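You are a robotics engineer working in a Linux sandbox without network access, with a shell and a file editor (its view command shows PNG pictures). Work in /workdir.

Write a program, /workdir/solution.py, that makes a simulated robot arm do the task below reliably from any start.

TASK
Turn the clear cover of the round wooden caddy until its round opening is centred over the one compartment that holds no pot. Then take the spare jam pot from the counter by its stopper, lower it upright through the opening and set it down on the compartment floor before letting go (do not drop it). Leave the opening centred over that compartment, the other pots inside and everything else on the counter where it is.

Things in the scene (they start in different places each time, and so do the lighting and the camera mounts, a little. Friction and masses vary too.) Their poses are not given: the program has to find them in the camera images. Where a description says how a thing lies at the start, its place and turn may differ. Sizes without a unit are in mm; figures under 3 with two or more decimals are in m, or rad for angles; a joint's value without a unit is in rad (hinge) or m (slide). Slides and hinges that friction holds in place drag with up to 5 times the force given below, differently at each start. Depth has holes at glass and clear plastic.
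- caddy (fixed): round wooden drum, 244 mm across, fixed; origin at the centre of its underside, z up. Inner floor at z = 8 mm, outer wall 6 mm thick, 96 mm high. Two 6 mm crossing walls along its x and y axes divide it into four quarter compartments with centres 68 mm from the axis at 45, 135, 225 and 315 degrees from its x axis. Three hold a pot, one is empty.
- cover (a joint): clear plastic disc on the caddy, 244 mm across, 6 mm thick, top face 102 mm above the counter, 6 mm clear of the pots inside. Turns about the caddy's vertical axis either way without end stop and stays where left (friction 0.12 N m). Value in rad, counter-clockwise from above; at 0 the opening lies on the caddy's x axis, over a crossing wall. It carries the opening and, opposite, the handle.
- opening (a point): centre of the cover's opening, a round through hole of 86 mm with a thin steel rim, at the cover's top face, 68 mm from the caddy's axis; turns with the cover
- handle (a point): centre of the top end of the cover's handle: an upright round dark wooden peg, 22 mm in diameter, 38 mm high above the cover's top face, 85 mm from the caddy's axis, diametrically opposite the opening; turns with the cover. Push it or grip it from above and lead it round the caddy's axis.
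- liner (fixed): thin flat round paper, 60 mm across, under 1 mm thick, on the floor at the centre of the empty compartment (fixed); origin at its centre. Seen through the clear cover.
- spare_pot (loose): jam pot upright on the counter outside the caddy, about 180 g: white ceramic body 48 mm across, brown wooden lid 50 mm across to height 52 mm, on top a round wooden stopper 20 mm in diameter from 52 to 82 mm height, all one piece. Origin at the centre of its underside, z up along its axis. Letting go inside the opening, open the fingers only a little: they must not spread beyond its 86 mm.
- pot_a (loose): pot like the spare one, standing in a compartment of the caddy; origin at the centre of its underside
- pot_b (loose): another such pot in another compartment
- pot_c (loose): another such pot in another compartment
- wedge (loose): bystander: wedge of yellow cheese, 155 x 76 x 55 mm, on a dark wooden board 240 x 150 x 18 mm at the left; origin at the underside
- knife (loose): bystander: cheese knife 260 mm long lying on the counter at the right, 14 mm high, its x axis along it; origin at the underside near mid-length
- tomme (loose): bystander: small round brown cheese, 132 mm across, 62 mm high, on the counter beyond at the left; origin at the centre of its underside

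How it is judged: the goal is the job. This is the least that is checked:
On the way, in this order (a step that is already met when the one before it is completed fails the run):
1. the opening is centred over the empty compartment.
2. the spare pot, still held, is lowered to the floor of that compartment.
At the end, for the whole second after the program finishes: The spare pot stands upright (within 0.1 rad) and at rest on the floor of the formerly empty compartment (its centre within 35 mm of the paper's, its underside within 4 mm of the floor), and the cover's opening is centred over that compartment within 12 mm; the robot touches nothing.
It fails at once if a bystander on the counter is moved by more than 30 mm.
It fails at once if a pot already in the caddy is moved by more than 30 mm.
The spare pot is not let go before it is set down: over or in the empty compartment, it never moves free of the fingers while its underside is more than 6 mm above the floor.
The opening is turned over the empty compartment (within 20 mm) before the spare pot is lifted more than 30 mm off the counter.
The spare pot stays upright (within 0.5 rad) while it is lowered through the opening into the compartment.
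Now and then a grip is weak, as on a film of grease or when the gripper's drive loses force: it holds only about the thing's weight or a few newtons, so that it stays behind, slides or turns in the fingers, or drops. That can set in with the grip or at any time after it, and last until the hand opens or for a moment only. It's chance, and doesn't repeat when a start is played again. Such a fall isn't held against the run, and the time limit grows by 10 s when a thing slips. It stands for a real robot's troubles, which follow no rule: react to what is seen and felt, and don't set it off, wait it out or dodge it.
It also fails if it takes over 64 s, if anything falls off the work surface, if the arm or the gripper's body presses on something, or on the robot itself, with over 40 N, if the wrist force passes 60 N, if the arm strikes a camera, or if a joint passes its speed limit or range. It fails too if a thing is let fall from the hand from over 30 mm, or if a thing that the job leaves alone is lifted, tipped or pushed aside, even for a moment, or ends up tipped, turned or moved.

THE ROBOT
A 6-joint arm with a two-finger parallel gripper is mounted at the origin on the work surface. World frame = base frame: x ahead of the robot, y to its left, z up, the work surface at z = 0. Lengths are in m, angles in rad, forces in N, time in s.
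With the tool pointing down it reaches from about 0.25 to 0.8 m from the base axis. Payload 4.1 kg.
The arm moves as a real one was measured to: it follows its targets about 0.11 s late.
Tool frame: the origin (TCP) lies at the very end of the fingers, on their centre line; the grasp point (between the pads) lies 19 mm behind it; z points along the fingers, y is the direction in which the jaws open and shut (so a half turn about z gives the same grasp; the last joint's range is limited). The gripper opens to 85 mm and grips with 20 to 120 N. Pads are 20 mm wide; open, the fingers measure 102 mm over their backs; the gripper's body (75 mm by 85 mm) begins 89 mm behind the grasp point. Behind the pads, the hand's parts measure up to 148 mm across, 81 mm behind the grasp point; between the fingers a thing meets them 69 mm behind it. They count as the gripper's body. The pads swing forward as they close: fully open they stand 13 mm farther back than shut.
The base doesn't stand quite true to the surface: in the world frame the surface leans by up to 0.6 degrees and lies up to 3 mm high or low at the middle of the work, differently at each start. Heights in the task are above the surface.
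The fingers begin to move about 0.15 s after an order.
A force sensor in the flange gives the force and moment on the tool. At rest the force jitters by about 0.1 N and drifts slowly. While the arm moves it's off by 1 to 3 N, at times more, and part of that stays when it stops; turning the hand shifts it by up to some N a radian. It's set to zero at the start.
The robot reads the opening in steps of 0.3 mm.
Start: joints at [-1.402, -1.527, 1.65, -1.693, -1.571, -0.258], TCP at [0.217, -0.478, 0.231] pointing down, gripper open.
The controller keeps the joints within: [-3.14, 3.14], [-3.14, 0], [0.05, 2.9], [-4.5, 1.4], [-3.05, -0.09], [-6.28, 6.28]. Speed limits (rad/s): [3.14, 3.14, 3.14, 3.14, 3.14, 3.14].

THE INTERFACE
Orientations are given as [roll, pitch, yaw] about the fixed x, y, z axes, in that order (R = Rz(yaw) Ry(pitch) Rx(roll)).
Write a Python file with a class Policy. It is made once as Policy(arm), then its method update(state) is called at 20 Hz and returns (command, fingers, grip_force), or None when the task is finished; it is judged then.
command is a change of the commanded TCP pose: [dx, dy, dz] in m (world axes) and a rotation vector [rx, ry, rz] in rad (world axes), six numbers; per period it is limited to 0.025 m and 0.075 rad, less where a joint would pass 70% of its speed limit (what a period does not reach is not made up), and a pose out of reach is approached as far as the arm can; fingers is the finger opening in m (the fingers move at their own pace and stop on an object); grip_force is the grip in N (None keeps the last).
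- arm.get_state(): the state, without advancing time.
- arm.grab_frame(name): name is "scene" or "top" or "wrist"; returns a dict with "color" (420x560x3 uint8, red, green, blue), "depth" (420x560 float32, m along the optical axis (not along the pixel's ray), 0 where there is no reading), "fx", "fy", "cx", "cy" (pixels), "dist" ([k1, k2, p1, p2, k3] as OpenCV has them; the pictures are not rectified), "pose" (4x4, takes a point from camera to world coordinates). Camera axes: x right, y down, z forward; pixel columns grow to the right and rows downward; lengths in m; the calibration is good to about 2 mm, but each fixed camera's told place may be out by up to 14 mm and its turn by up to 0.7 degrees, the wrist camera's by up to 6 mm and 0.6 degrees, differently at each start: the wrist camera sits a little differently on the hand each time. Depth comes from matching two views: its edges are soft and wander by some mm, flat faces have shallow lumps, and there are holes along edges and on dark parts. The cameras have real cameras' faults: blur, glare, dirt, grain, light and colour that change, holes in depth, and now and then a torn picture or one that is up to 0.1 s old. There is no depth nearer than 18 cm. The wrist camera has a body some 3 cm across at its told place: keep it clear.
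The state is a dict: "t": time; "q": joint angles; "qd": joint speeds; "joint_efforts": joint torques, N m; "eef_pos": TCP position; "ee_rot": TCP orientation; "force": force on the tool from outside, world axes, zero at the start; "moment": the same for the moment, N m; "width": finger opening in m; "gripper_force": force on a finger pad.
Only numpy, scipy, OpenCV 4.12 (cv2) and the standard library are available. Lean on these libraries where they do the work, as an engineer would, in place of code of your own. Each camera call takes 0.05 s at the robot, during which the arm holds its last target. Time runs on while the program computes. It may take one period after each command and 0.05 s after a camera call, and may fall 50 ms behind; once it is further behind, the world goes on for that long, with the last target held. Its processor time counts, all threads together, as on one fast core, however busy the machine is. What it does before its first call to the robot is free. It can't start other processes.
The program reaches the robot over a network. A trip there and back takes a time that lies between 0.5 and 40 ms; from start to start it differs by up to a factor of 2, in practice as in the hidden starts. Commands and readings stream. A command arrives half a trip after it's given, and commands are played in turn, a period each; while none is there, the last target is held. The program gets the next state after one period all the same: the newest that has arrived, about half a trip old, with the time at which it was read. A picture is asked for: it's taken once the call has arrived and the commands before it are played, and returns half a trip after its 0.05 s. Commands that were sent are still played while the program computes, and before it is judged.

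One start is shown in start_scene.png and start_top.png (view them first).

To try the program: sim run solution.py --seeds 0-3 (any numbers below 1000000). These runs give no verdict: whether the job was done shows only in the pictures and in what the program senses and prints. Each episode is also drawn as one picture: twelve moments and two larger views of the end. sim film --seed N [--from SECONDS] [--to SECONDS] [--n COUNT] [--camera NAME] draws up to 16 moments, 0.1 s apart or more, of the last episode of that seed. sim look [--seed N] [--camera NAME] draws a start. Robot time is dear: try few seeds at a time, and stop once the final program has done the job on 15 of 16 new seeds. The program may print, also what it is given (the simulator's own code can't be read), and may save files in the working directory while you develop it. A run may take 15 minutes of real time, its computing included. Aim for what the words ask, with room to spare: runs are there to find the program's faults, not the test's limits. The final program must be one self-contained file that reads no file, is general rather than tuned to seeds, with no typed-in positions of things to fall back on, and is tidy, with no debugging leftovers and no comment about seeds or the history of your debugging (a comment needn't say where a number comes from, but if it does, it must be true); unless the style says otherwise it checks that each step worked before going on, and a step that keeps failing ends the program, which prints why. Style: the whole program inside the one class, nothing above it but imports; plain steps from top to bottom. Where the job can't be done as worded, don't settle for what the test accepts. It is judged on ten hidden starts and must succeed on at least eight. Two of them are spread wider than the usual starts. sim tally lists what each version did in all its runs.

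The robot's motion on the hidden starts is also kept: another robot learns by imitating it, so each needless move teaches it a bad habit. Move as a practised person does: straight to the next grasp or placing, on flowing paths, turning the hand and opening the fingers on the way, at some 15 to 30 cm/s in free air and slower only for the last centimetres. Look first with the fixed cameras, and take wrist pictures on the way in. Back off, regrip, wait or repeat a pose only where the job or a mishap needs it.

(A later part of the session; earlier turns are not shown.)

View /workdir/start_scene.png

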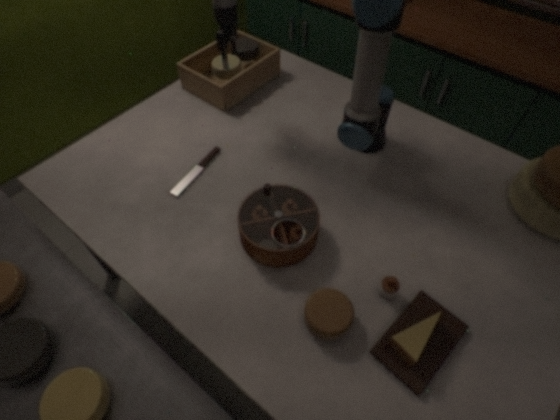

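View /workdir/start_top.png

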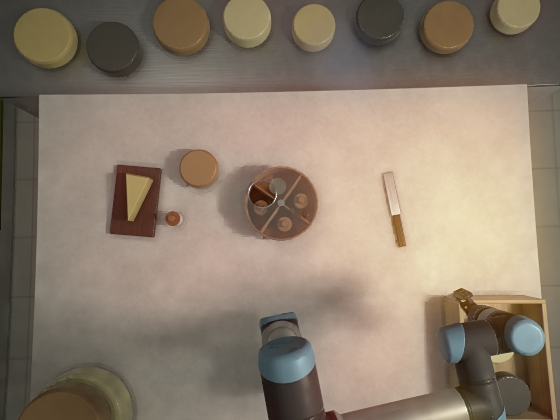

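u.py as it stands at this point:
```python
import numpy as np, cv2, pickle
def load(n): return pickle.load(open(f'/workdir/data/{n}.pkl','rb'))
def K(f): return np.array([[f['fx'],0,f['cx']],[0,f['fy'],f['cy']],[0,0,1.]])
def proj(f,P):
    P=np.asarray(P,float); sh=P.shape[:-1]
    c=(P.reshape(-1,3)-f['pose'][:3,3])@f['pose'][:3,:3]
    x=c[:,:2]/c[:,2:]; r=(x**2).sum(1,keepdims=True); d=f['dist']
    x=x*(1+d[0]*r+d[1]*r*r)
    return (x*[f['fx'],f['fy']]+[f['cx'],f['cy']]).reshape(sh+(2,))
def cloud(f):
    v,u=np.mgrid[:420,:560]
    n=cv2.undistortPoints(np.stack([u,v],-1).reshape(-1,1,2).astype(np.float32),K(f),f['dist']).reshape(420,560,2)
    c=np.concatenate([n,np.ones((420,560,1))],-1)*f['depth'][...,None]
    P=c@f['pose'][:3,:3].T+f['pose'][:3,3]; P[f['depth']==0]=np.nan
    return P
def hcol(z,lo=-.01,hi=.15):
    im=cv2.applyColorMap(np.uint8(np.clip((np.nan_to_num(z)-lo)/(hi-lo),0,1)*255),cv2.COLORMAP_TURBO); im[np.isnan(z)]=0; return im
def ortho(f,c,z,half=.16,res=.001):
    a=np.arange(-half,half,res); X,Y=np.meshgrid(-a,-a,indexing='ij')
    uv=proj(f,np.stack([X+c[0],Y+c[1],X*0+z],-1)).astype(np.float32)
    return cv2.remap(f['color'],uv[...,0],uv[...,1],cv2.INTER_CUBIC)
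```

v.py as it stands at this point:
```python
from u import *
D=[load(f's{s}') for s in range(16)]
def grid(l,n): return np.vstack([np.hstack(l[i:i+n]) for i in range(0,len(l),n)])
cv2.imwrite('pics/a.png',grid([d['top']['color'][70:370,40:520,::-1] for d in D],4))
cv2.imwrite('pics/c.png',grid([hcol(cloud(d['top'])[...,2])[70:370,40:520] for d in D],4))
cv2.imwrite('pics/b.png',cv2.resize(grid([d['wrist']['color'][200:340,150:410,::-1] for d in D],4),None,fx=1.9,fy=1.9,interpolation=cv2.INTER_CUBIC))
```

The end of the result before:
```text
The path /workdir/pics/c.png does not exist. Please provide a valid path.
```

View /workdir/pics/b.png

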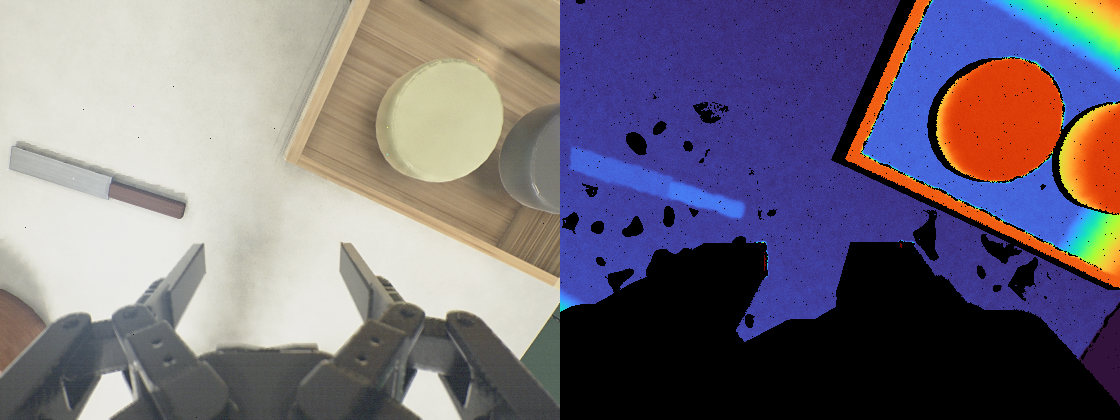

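```bash
cd /workdir; python3 - <<'E'
import re,os,pickle
t=open('o.txt').read()
for s,g in re.findall(r'seed (\d+):.*?printed:\s+(\d+)',t,re.S):
    print(s,g)
    if os.path.exists(f'data/p_{g}.pkl'): os.rename(f'data/p_{g}.pkl',f'data/s{s}.pkl')
for f in sorted(os.listdir('data')):
    try: pickle.load(open('data/'+f,'rb'))
    except Exception as e: print(f,e)
E
cat >> u.py <<'E'
def grid(l,n):
    l=list(l)
    while len(l)%n: l.append(l[0]*0)
    return np.vstack([np.hstack(l[i:i+n]) for i in range(0,len(l),n)])
E
sed -i 's/for s in range(16)\]/for s in range(16) if s!=10]/; /^def grid/d' v.py; python3 v.py; ls data
```

```text
4 1799214118492
5 1799214118498
6 1799214118643
7 1799214118507
8 1799214122179
9 1799214122275
10 1799214122275
11 1799214122387
12 1799214126092
13 1799214126385
14 1799214126161
15 1799214126194
s0.pkl
s1.pkl
s11.pkl
s12.pkl
s13.pkl
s14.pkl
s15.pkl
s2.pkl
s3.pkl
s4.pkl
s5.pkl
s6.pkl
s7.pkl
s8.pkl
s9.pkl
```

View /workdir/pics/a.png

View /workdir/pics/c.png

View /workdir/pics/b.png

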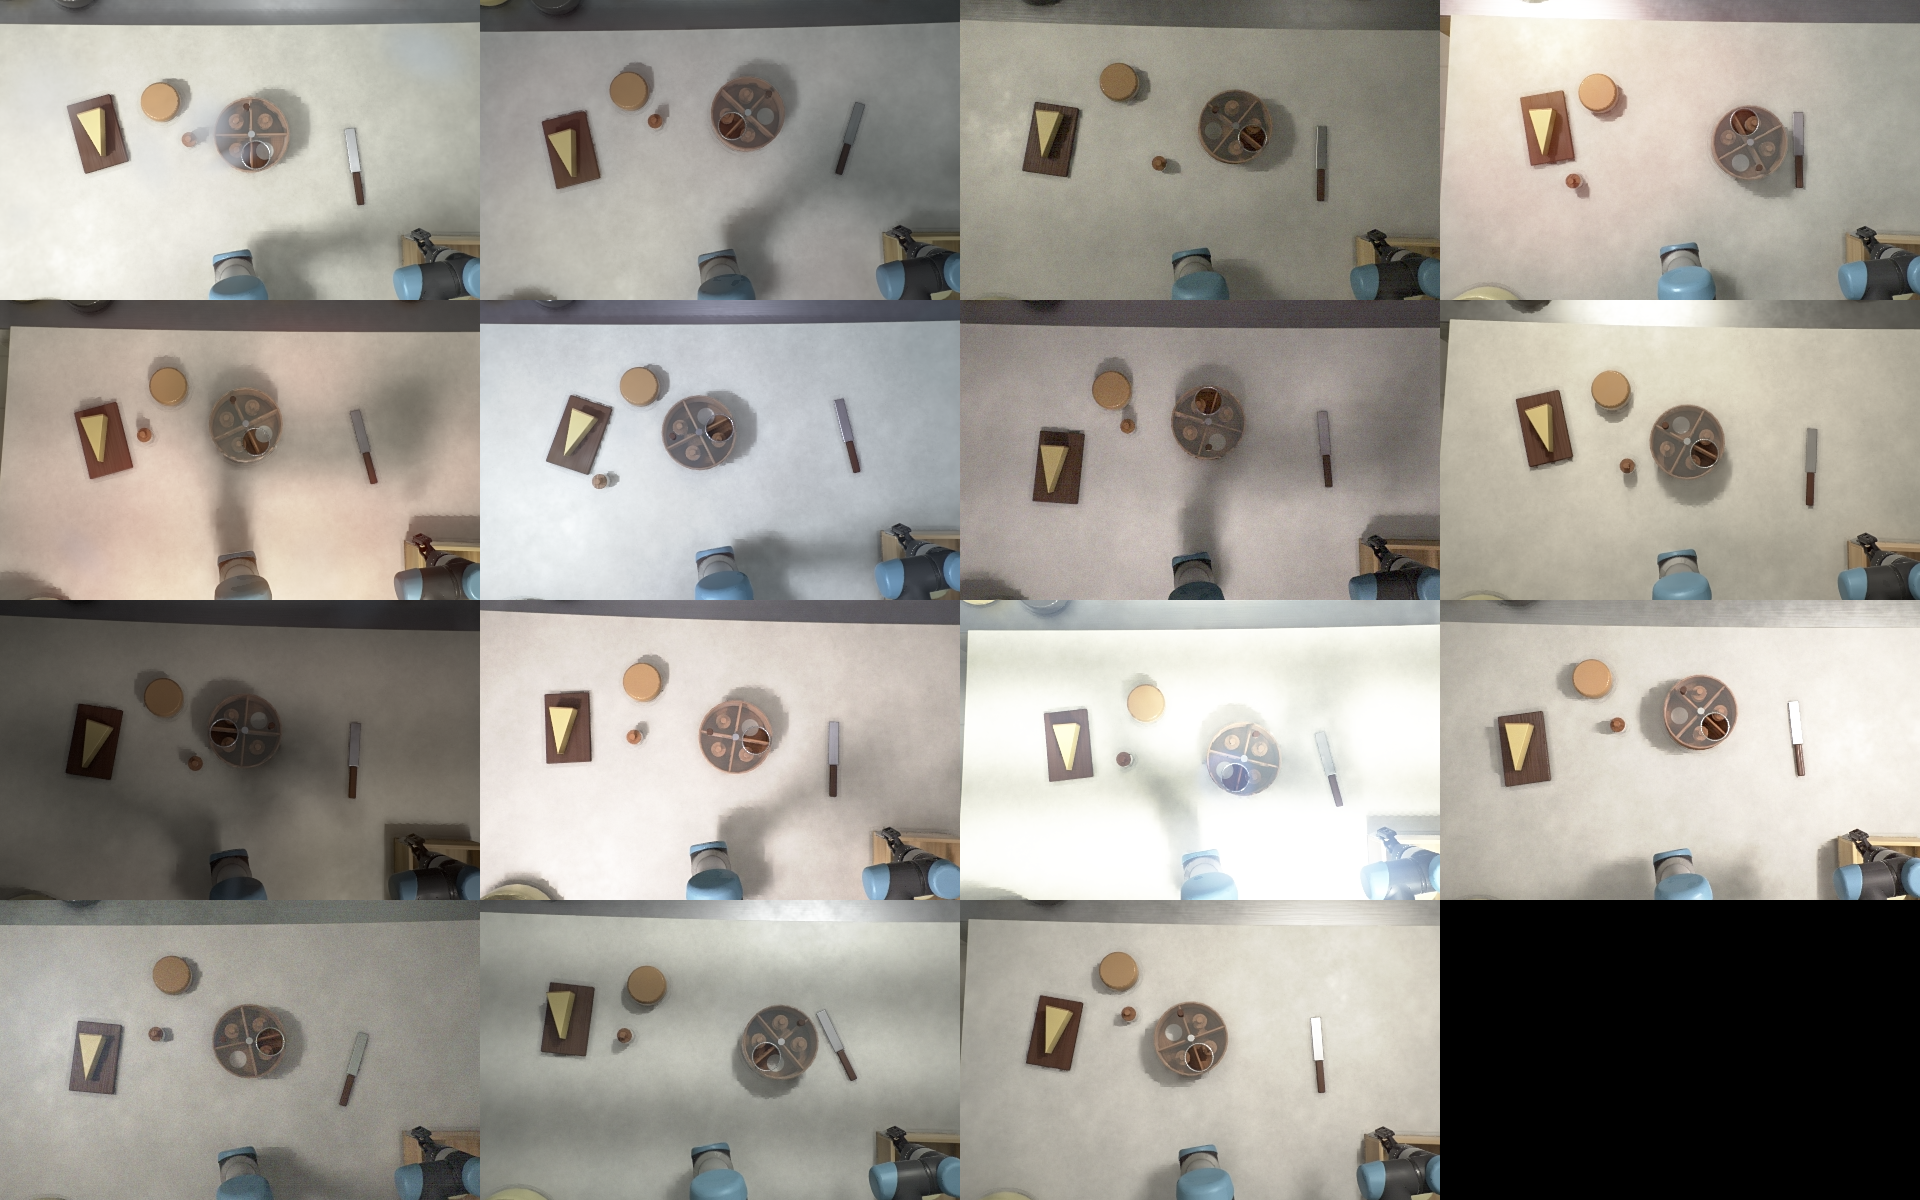

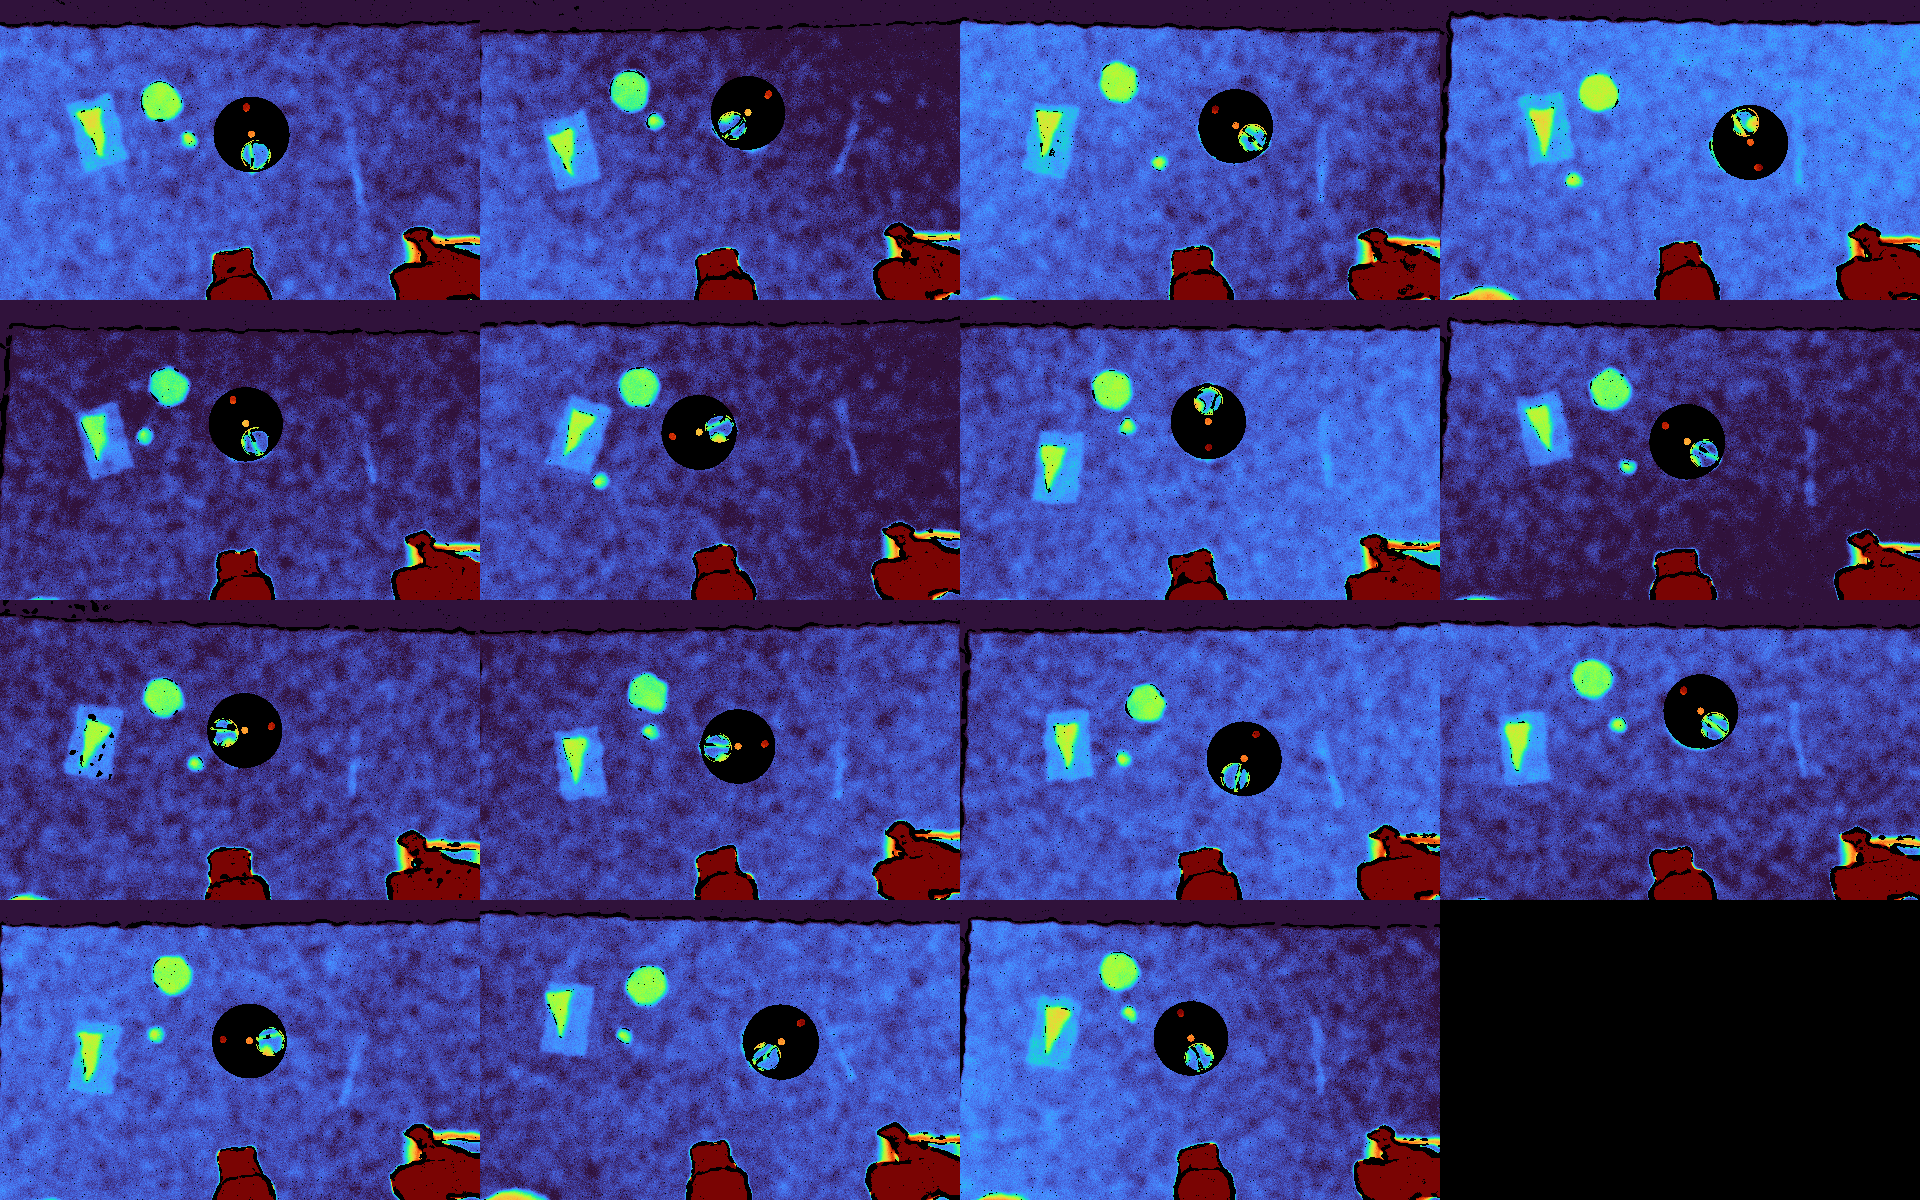

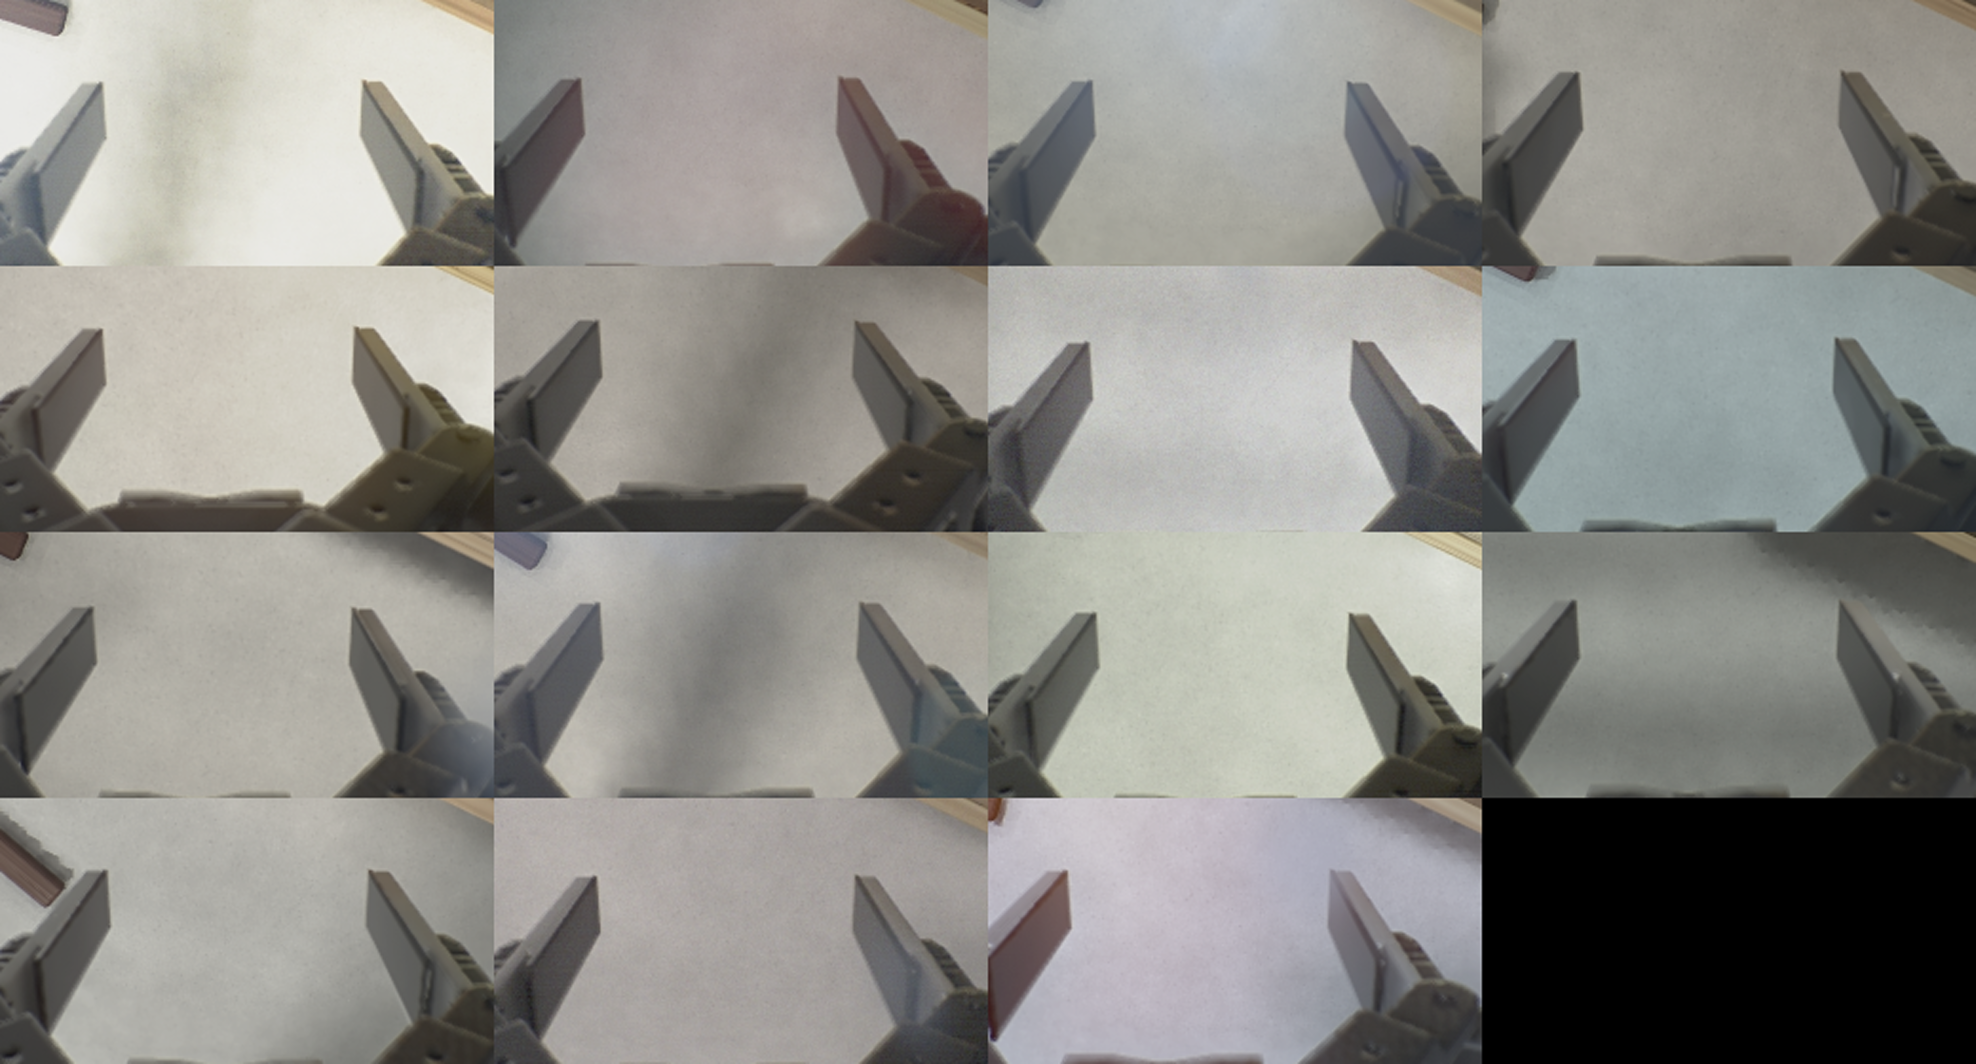

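```bash
cd /workdir; rm -f data/s9.pkl; cat > cal.py <<'E'
from u import *
from scipy.spatial.transform import Rotation as Ro
from scipy import ndimage as nd, optimize as op
np.set_printoptions(precision=2,suppress=True,linewidth=150)
S=[s for s in range(16) if s not in(9,10)]
def tool(d):
    T=np.eye(4); T[:3,:3]=Ro.from_euler('xyz',d['state']['ee_rot']).as_matrix(); T[:3,3]=d['state']['eef_pos']; return T
d=load('s0'); M=np.linalg.inv(tool(d))@d['wrist']['pose']; print(M*1000)
sx=np.sign(M[0,3])
def edges(hw=.011,th=.0075,y=.0427,z=-.013,L=.03):
    E=[]
    for s in(1,-1):
        c=np.array([[-sx*hw,s*y,z-L],[-sx*hw,s*y,z],[sx*hw,s*y,z],[sx*hw,s*(y+th),z],[sx*hw,s*(y+th),z-L*.7]])
        if s<0:c=c[::-1]
        for a,b in zip(c,c[1:]): E.append(a+(b-a)*np.linspace(.15,.85,10)[:,None])
    return np.array(E)
def score(f,g,E,t):
    uv=proj(f,E-t); dd=uv[:,-1]-uv[:,0]; n=np.stack([dd[:,1],-dd[:,0]],1); n/=np.linalg.norm(n,axis=1)[:,None]
    s=lambda p:nd.map_coordinates(g,[p[...,1],p[...,0]],order=1)
    return abs((s(uv+n[:,None])-s(uv-n[:,None])).mean())
ims=[];R=[]
for s in S:
    d=load(f's{s}'); f=dict(d['wrist'],pose=M); g=cv2.GaussianBlur(np.log(f['color'].mean(2)+10),(0,0),.8)
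    E=edges()
    best=max(((score(f,g,E,np.array([a,b,c])/1e3),(a,b,c)) for a in range(-8,9) for b in range(-8,9) for c in(-6,-3,0,3,6)))
    r=op.minimize(lambda p:-score(f,g,edges(p[3]/1e3,p[4]/1e3),p[:3]/1e3),np.r_[best[1],11,7.5],method='Nelder-Mead',options=dict(initial_simplex=np.r_[best[1],11,7.5]+np.vstack([np.zeros(5),np.eye(5)*.5])))
    print(s,r.x,r.fun); R.append(r.x)
    im=cv2.resize(f['color'][220:320,150:410,::-1],None,fx=3,fy=3,interpolation=cv2.INTER_CUBIC)
    for p in proj(f,edges(r.x[3]/1e3,r.x[4]/1e3)-r.x[:3]/1e3).reshape(-1,2): cv2.circle(im,tuple(np.int32(np.round((p-[150,220])*3+1))),1,(0,0,255),-1)
    ims.append(im)
print(np.mean(R,0),np.std(R,0))
cv2.imwrite('pics/a.png',grid(ims[-4:],2))
E
python3 cal.py
```

View /workdir/pics/a.png

```text
[[   0.44 -973.62 -228.17   67.95]
 [1000.      0.43    0.11    5.68]
 [  -0.01 -228.17  973.62 -187.54]
 [   0.      0.      0.   1000.  ]]
0 [ 2.92 -1.12  2.06  9.26  6.69] -0.25231750419091786
1 [2.52 4.55 0.79 9.67 6.76] -0.29382116055429497
2 [ 4.28 -0.46 -1.03  9.52  6.81] -0.24514815872924878
3 [-0.45  0.33  3.31  9.55  6.64] -0.31940066008629425
4 [-1.2   0.47 -4.61  9.47  6.94] -0.3687842981301307
5 [-4.45 -0.93 -2.33  9.56  6.72] -0.3112015432955316
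6 [ 0.41 -1.27  4.7   9.61  6.68] -0.3441064644017258
7 [0.28 1.98 1.7  9.67 6.57] -0.32444746296365967
8 [1.53 2.52 1.35 9.58 6.69] -0.3271689274800907
11 [ 4.55 -1.33 -1.96  9.46  6.82] -0.37183939870597027
12 [-1.92  1.21  3.83  9.47  1.12] -0.32811284165199284
13 [-0.25 -2.75  2.74  9.52  6.43] -0.321645784921302
14 [ 2.43 -0.8   0.99  9.64  6.65] -0.2960792587615919
15 [-0.5   5.98  3.95  9.64  6.7 ] -0.23359999269687154
[0.72 0.6  1.11 9.54 6.3 ] [2.4  2.35 2.61 0.1  1.44]
```

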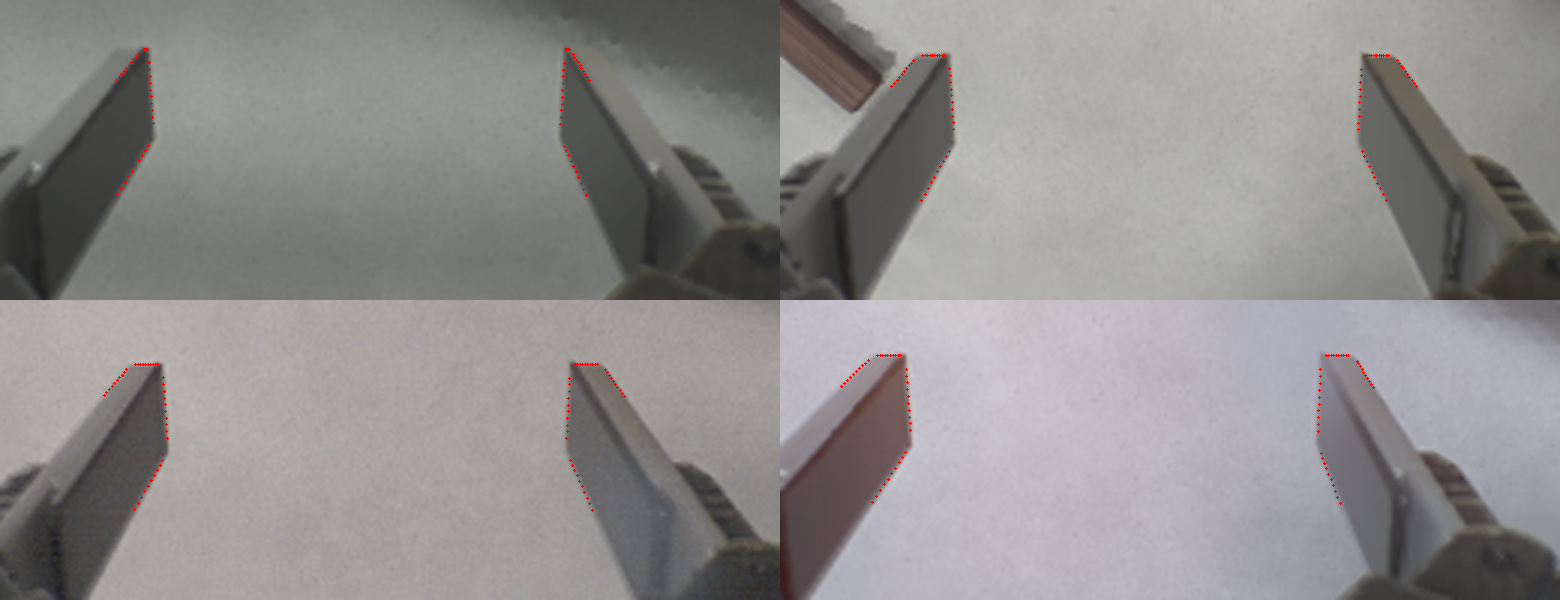

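```bash
cd /workdir; cat > base.py <<'E'
import cv2
import numpy as np
from scipy import ndimage, optimize
from scipy.spatial.transform import Rotation


class Policy:
    COVER_R, COVER_Z = 0.122, 0.102
    WALL_Z, FLOOR_Z = 0.096, 0.008
    OPENING_ARM, OPENING_R = 0.068, 0.043
    HANDLE_ARM, HANDLE_R, HANDLE_Z = 0.085, 0.011, 0.140
    LID_R, LID_Z, STOPPER_R, STOPPER_Z = 0.025, 0.052, 0.010, 0.082

    @staticmethod
    def polar(radius, angle, z=0.0):
        return np.stack(np.broadcast_arrays(radius * np.cos(angle), radius * np.sin(angle), z), -1)

    @staticmethod
    def wrap(angle, period=2 * np.pi):
        return (angle + period / 2) % period - period / 2

    @staticmethod
    def project(frame, points):
        local = (points - frame["pose"][:3, 3]) @ frame["pose"][:3, :3]
        flat = local[..., :2] / local[..., 2:]
        r2 = (flat ** 2).sum(-1, keepdims=True)
        flat = flat * (1 + frame["dist"][0] * r2 + frame["dist"][1] * r2 ** 2)
        return flat * [frame["fx"], frame["fy"]] + [frame["cx"], frame["cy"]]

    def sample(self, frame, image, points):
        pixels = self.project(frame, points)
        return ndimage.map_coordinates(image, [pixels[..., 1], pixels[..., 0]], float, order=1, cval=np.nan)

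    @staticmethod
    def cloud(frame, step=1):
        rows, cols = np.array(np.nonzero(frame["depth"][::step, ::step])) * step
        matrix = np.array([[frame["fx"], 0, frame["cx"]], [0, frame["fy"], frame["cy"]], [0, 0, 1]])
        flat = cv2.undistortPoints(np.float32([cols, rows]).T[:, None].copy(), matrix, frame["dist"])[:, 0]
        local = np.c_[flat, np.ones(len(flat))] * frame["depth"][rows, cols, None]
        return local @ frame["pose"][:3, :3].T + frame["pose"][:3, 3]

    @staticmethod
    def fit_counter(points):
        terms = np.c_[points[:, :2], np.ones(len(points))]
        plane = np.zeros(3)
        for band in (0.04, 0.015, 0.008):
            near = abs(terms @ plane - points[:, 2]) < band
            plane = np.linalg.lstsq(terms[near], points[near, 2], rcond=None)[0]
        return plane

    def level(self, frame):
        points = self.cloud(frame, 6)
        points = points[(points[:, 0] > 0) & (np.hypot(*points[:, :2].T) < 0.85)]
        a, b, c = self.fit_counter(points)
        pivot = np.r_[points[:, :2].mean(0), 0]
        turn = Rotation.from_rotvec([-b, a, 0]).as_matrix()
        pose = frame["pose"].copy()
        pose[:3, :3] = turn @ pose[:3, :3]
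        pose[:3, 3] = turn @ (pose[:3, 3] - pivot - [0, 0, a * pivot[0] + b * pivot[1] + c]) + pivot
        return dict(frame, pose=pose)

    def find_cover(self, frame):
        holes = np.float32(frame["depth"] == 0)
        cell = 0.006
        x, y = np.mgrid[0.1:0.95:cell, -0.7:0.7:cell]
        plan = np.nan_to_num(self.sample(frame, holes, np.dstack([x, y, np.full_like(x, self.COVER_Z)])))
        r = np.hypot(*np.mgrid[-25:26, -25:26]) * cell
        inside, outside = r < self.COVER_R, (r > self.COVER_R) & (r < 0.15)
        match = cv2.filter2D(plan, -1, inside / inside.sum() - outside / outside.sum())
        best = match.argmax()
        centre = np.array([x.flat[best], y.flat[best], 0])
        soft = cv2.GaussianBlur(holes, (0, 0), 1)
        around = np.linspace(0, 2 * np.pi, 90, endpoint=False)
        rings = self.polar(self.COVER_R + np.array([[0.003], [-0.003]]), around, self.COVER_Z)
        edge = lambda p: np.diff(self.sample(frame, soft, rings + np.r_[p, 0]), axis=0).mean()
        centre[:2] = self.climb(edge, centre[:2], [0.002, 0.002])
        angles = np.radians(np.arange(0, 360, 0.5))[:, None]
        peg = self.polar(-self.HANDLE_ARM, angles, self.HANDLE_Z - 0.015) + self.polar(0.008, around[::9])
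        rim = self.polar(self.OPENING_ARM, angles, self.COVER_Z)
        seen = lambda p: 1 - self.sample(frame, soft, centre + p).mean(1)
        fit = seen(peg) + seen(rim + self.polar(0.04, around[::3])) - seen(rim + self.polar(0.05, around[::3]))
        self.dbg = (match.max(), edge(centre[:2]), fit.max())
        return centre, angles[fit.argmax(), 0]

    @staticmethod
    def climb(score, start, steps):
        steps = np.array(steps)
        simplex = np.vstack([np.zeros(len(steps)), np.eye(len(steps))])
        result = optimize.minimize(lambda p: -score(start + p * steps), simplex[0], method="Nelder-Mead",
                                   options=dict(initial_simplex=simplex, xatol=0.05, fatol=np.inf))
        return start + result.x * steps

    def find_empty(self, frame, centre):
        color = np.float32(frame["color"])
        red = color[..., 0]
        angles = np.radians(np.arange(0, 90, 0.5))
        spokes = (angles[:, None] + np.arange(4) * np.pi / 2)[..., None]
        line = centre + self.polar(np.linspace(0.02, 0.11, 20), spokes, self.WALL_Z)
        side = self.polar(0.007, spokes + np.pi / 2)
        mid = self.sample(frame, red, line)
        ridge = 2 * mid - self.sample(frame, red, line + side) - self.sample(frame, red, line - side)
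        sc = np.nanmean(np.sign(ridge) * np.sqrt(abs(ridge)), (1, 2))
        bays = angles[sc.argmax()] + np.pi / 4 + np.arange(4) * np.pi / 2
        warmth = np.log((color[..., 0] + 5) / (color[..., 1:].mean(2) + 5))
        disc = self.polar(np.linspace(0.004, 0.02, 5)[:, None], np.linspace(0, 2 * np.pi, 16, endpoint=False)).reshape(-1, 3)
        w = np.median(self.sample(frame, warmth, centre + self.polar(self.OPENING_ARM, bays[:, None], self.FLOOR_Z) + disc), 1)
        return bays, w, sc.max()

    def find_pot(self, frame, centre):
        points = self.cloud(frame)
        cell = 0.005
        points = points[(points[:, 2] > 0.032) & (points[:, 0] > 0.1) & (np.hypot(*points[:, :2].T) < 0.9)]
        cells = tuple(((points[:, :2] + 1) / cell).astype(int).T)
        plan = np.zeros((400, 400), np.uint8); plan[cells] = 1
        count, labels = cv2.connectedComponents(plan)
        out = []
        labels = labels[cells]
        for i in range(1, count):
            blob = points[labels == i]
            if len(blob) > 20:
                out.append(np.r_[blob[:, :2].mean(0), np.sqrt(np.linalg.eigvalsh(np.cov(blob[:, :2].T))) * 4, np.percentile(blob[:, 2], 95)])
        return np.array(out)
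E
cat > t.py <<'E'
from u import *; from base import Policy; import time
np.set_printoptions(precision=3,suppress=True,linewidth=150)
p=Policy(); ims=[]
for s in range(16):
  if s in(9,10): continue
  for k in('top','top2'):
    t=time.process_time(); f=p.level(load(f's{s}')[k]); c,a=p.find_cover(f); b,w,sc=p.find_empty(f,c); o=p.find_pot(f,c)
    o=o[(o[:,3]<.09)&(np.hypot(*(o[:,:2]-c[:2]).T)>.13)&(o[:,4]<.12)]
    print(s,c[:2],np.degrees(a).round(1),np.array(p.dbg),np.degrees(b[w.argmin()]).round(1),w,round(sc,1),o.round(3).tolist(),round(time.process_time()-t,2))
  im=cv2.resize(f['color'][...,::-1],None,fx=4,fy=4,interpolation=cv2.INTER_CUBIC); th=np.linspace(0,6.28,30)
  for P,col in((p.polar(.122,th,.102),(0,0,255)),(p.polar(.043,th,.102)+p.polar(.068,a),(255,0,0)),(p.polar(.011,th[::3],.14)+p.polar(-.085,a),(0,255,255)),(p.polar(.03,th,.008)+p.polar(.068,b[w.argmin()]),(0,255,0)),(p.polar(np.linspace(.02,.11,5)[:,None],b+np.pi/4,.096).reshape(-1,3),(255,0,255))):
    for q in p.project(f,P+c): cv2.circle(im,tuple(np.int32(q*4+2)),1,col,-1)
  u,v=np.int32(p.project(f,c+[0,0,.1])*4); ims.append(im[v-180:v+180,u-180:u+180])
cv2.imwrite('pics/a.png',grid(ims,5))
E
OMP_NUM_THREADS=1 python3 t.py
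```

View /workdir/pics/a.png

```text
0 [ 0.566 -0.029] 189.5 [0.812 0.604 1.375] 134.5 [0.06  0.068 0.221 0.153] 8.6 [[0.2, -0.689, 0.013, 0.041, 0.061], [0.556, 0.177, 0.044, 0.053, 0.077]] 0.07
0 [ 0.566 -0.029] 190.5 [0.828 0.606 1.407] 134.5 [0.061 0.068 0.22  0.153] 8.6 [[0.554, 0.173, 0.045, 0.054, 0.075]] 0.06
1 [ 0.622 -0.058] 129.5 [0.829 0.569 1.336] 270.5 [0.401 0.223 0.015 0.212] 6.3 [[0.605, 0.251, 0.048, 0.05, 0.076]] 0.07
1 [ 0.622 -0.058] 129.5 [0.813 0.572 1.471] 270.5 [0.404 0.223 0.015 0.207] 6.5 [[0.606, 0.251, 0.049, 0.054, 0.076]] 0.06
2 [ 0.602 -0.105] 234.5 [0.813 0.567 1.426] 96.0 [0.093 0.299 0.513 0.274] 7.4 [[0.48, 0.146, 0.044, 0.047, 0.074]] 0.06
2 [ 0.602 -0.106] 234.0 [0.837 0.589 1.481] 96.0 [0.099 0.305 0.501 0.284] 7.4 [[0.476, 0.143, 0.042, 0.047, 0.074]] 0.05
3 [ 0.522 -0.202] 15.0 [0.82  0.58  1.275] 165.0 [0.246 0.041 0.18  0.433] 8.0 [[0.386, 0.375, 0.044, 0.051, 0.072]] 0.06
3 [ 0.522 -0.201] 15.0 [0.805 0.583 1.432] 165.0 [0.25  0.041 0.179 0.43 ] 8.2 [[0.383, 0.378, 0.041, 0.047, 0.072]] 0.05
4 [0.594 0.01 ] 208.5 [0.81  0.586 1.298] 250.5 [0.219 0.206 0.101 0.246] 6.0 [[0.557, 0.351, 0.046, 0.054, 0.07]] 0.06
4 [0.594 0.011] 209.0 [0.791 0.589 1.446] 250.5 [0.219 0.209 0.1   0.245] 6.1 [[0.558, 0.351, 0.041, 0.05, 0.069]] 0.05
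5 [0.559 0.078] 279.5 [0.809 0.597 1.286] 340.5 [ 0.101  0.123  0.131 -0.021] 8.6 [[0.409, 0.406, 0.044, 0.047, 0.074]] 0.06
5 [0.559 0.078] 279.5 [0.816 0.6   1.235] 340.5 [ 0.106  0.124  0.131 -0.019] 8.5 [[0.412, 0.406, 0.047, 0.051, 0.079]] 0.05
6 [ 0.607 -0.027] 1.5 [0.818 0.595 1.292] 209.5 [0.297 0.093 0.24  0.392] 6.7 [[0.591, 0.242, 0.047, 0.051, 0.073]] 0.06
6 [ 0.607 -0.027] 1.5 [0.814 0.593 1.337] 209.5 [0.288 0.095 0.206 0.364] 6.5 [[0.593, 0.24, 0.046, 0.048, 0.073]] 0.05
7 [0.54  0.006] 236.5 [0.808 0.598 1.543] 379.0 [0.228 0.197 0.254 0.094] 8.6 [[0.453, 0.201, 0.041, 0.053, 0.074]] 0.06
7 [0.539 0.006] 237.0 [0.804 0.604 1.438] 379.0 [0.228 0.198 0.254 0.093] 8.6 [[0.452, 0.202, 0.041, 0.052, 0.07]] 0.05
8 [ 0.574 -0.019] 98.5 [0.824 0.598 1.269] 310.5 [0.274 0.237 0.08  0.244] 5.7 [[0.194, -0.684, 0.017, 0.053, 0.061], [0.463, 0.141, 0.042, 0.05, 0.078]] 0.06
8 [ 0.574 -0.019] 98.5 [0.846 0.596 1.324] 310.5 [0.258 0.234 0.081 0.246] 5.7 [[0.464, 0.14, 0.042, 0.047, 0.076]] 0.05
11 [ 0.467 -0.114] 154.0 [0.822 0.588 1.251] 211.0 [-0.052 -0.079  0.075  0.09 ] 8.6 [[0.47, 0.285, 0.043, 0.048, 0.074]] 0.06
11 [ 0.467 -0.114] 154.0 [0.815 0.587 1.324] 211.0 [-0.04  -0.055  0.103  0.13 ] 8.9 [[0.472, 0.284, 0.044, 0.047, 0.075]] 0.05
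12 [ 0.638 -0.049] 223.0 [0.803 0.593 1.474] 92.5 [0.111 0.234 0.293 0.256] 10.4 [[0.598, 0.224, 0.046, 0.051, 0.073]] 0.06
12 [ 0.639 -0.049] 222.0 [0.805 0.587 1.395] 92.0 [0.108 0.235 0.293 0.258] 10.4 [[0.601, 0.224, 0.049, 0.053, 0.073]] 0.05
13 [ 0.549 -0.003] 267.5 [0.819 0.595 1.408] 146.5 [0.233 0.08  0.227 0.21 ] 7.5 [[0.576, 0.311, 0.046, 0.048, 0.071]] 0.06
13 [ 0.549 -0.003] 267.0 [0.829 0.603 1.363] 146.5 [0.229 0.071 0.23  0.231] 7.6 [[0.204, -0.673, 0.015, 0.075, 0.118], [0.581, 0.311, 0.048, 0.052, 0.073]] 0.05
14 [ 0.52  -0.179] 136.0 [0.83  0.592 1.412] 176.5 [0.163 0.039 0.155 0.151] 7.6 [[0.528, 0.336, 0.037, 0.053, 0.07]] 0.06
14 [ 0.52  -0.179] 135.5 [0.833 0.596 1.277] 176.5 [0.161 0.034 0.149 0.154] 7.4 [[0.527, 0.336, 0.04, 0.052, 0.071]] 0.05
15 [0.535 0.067] 204.0 [0.809 0.592 1.431] 66.5 [0.059 0.226 0.254 0.254] 8.1 [[0.619, 0.276, 0.04, 0.053, 0.072]] 0.05
15 [0.535 0.067] 203.5 [0.817 0.593 1.387] 66.0 [0.059 0.223 0.254 0.252] 8.1 [[0.622, 0.279, 0.036, 0.049, 0.066]] 0.05
```

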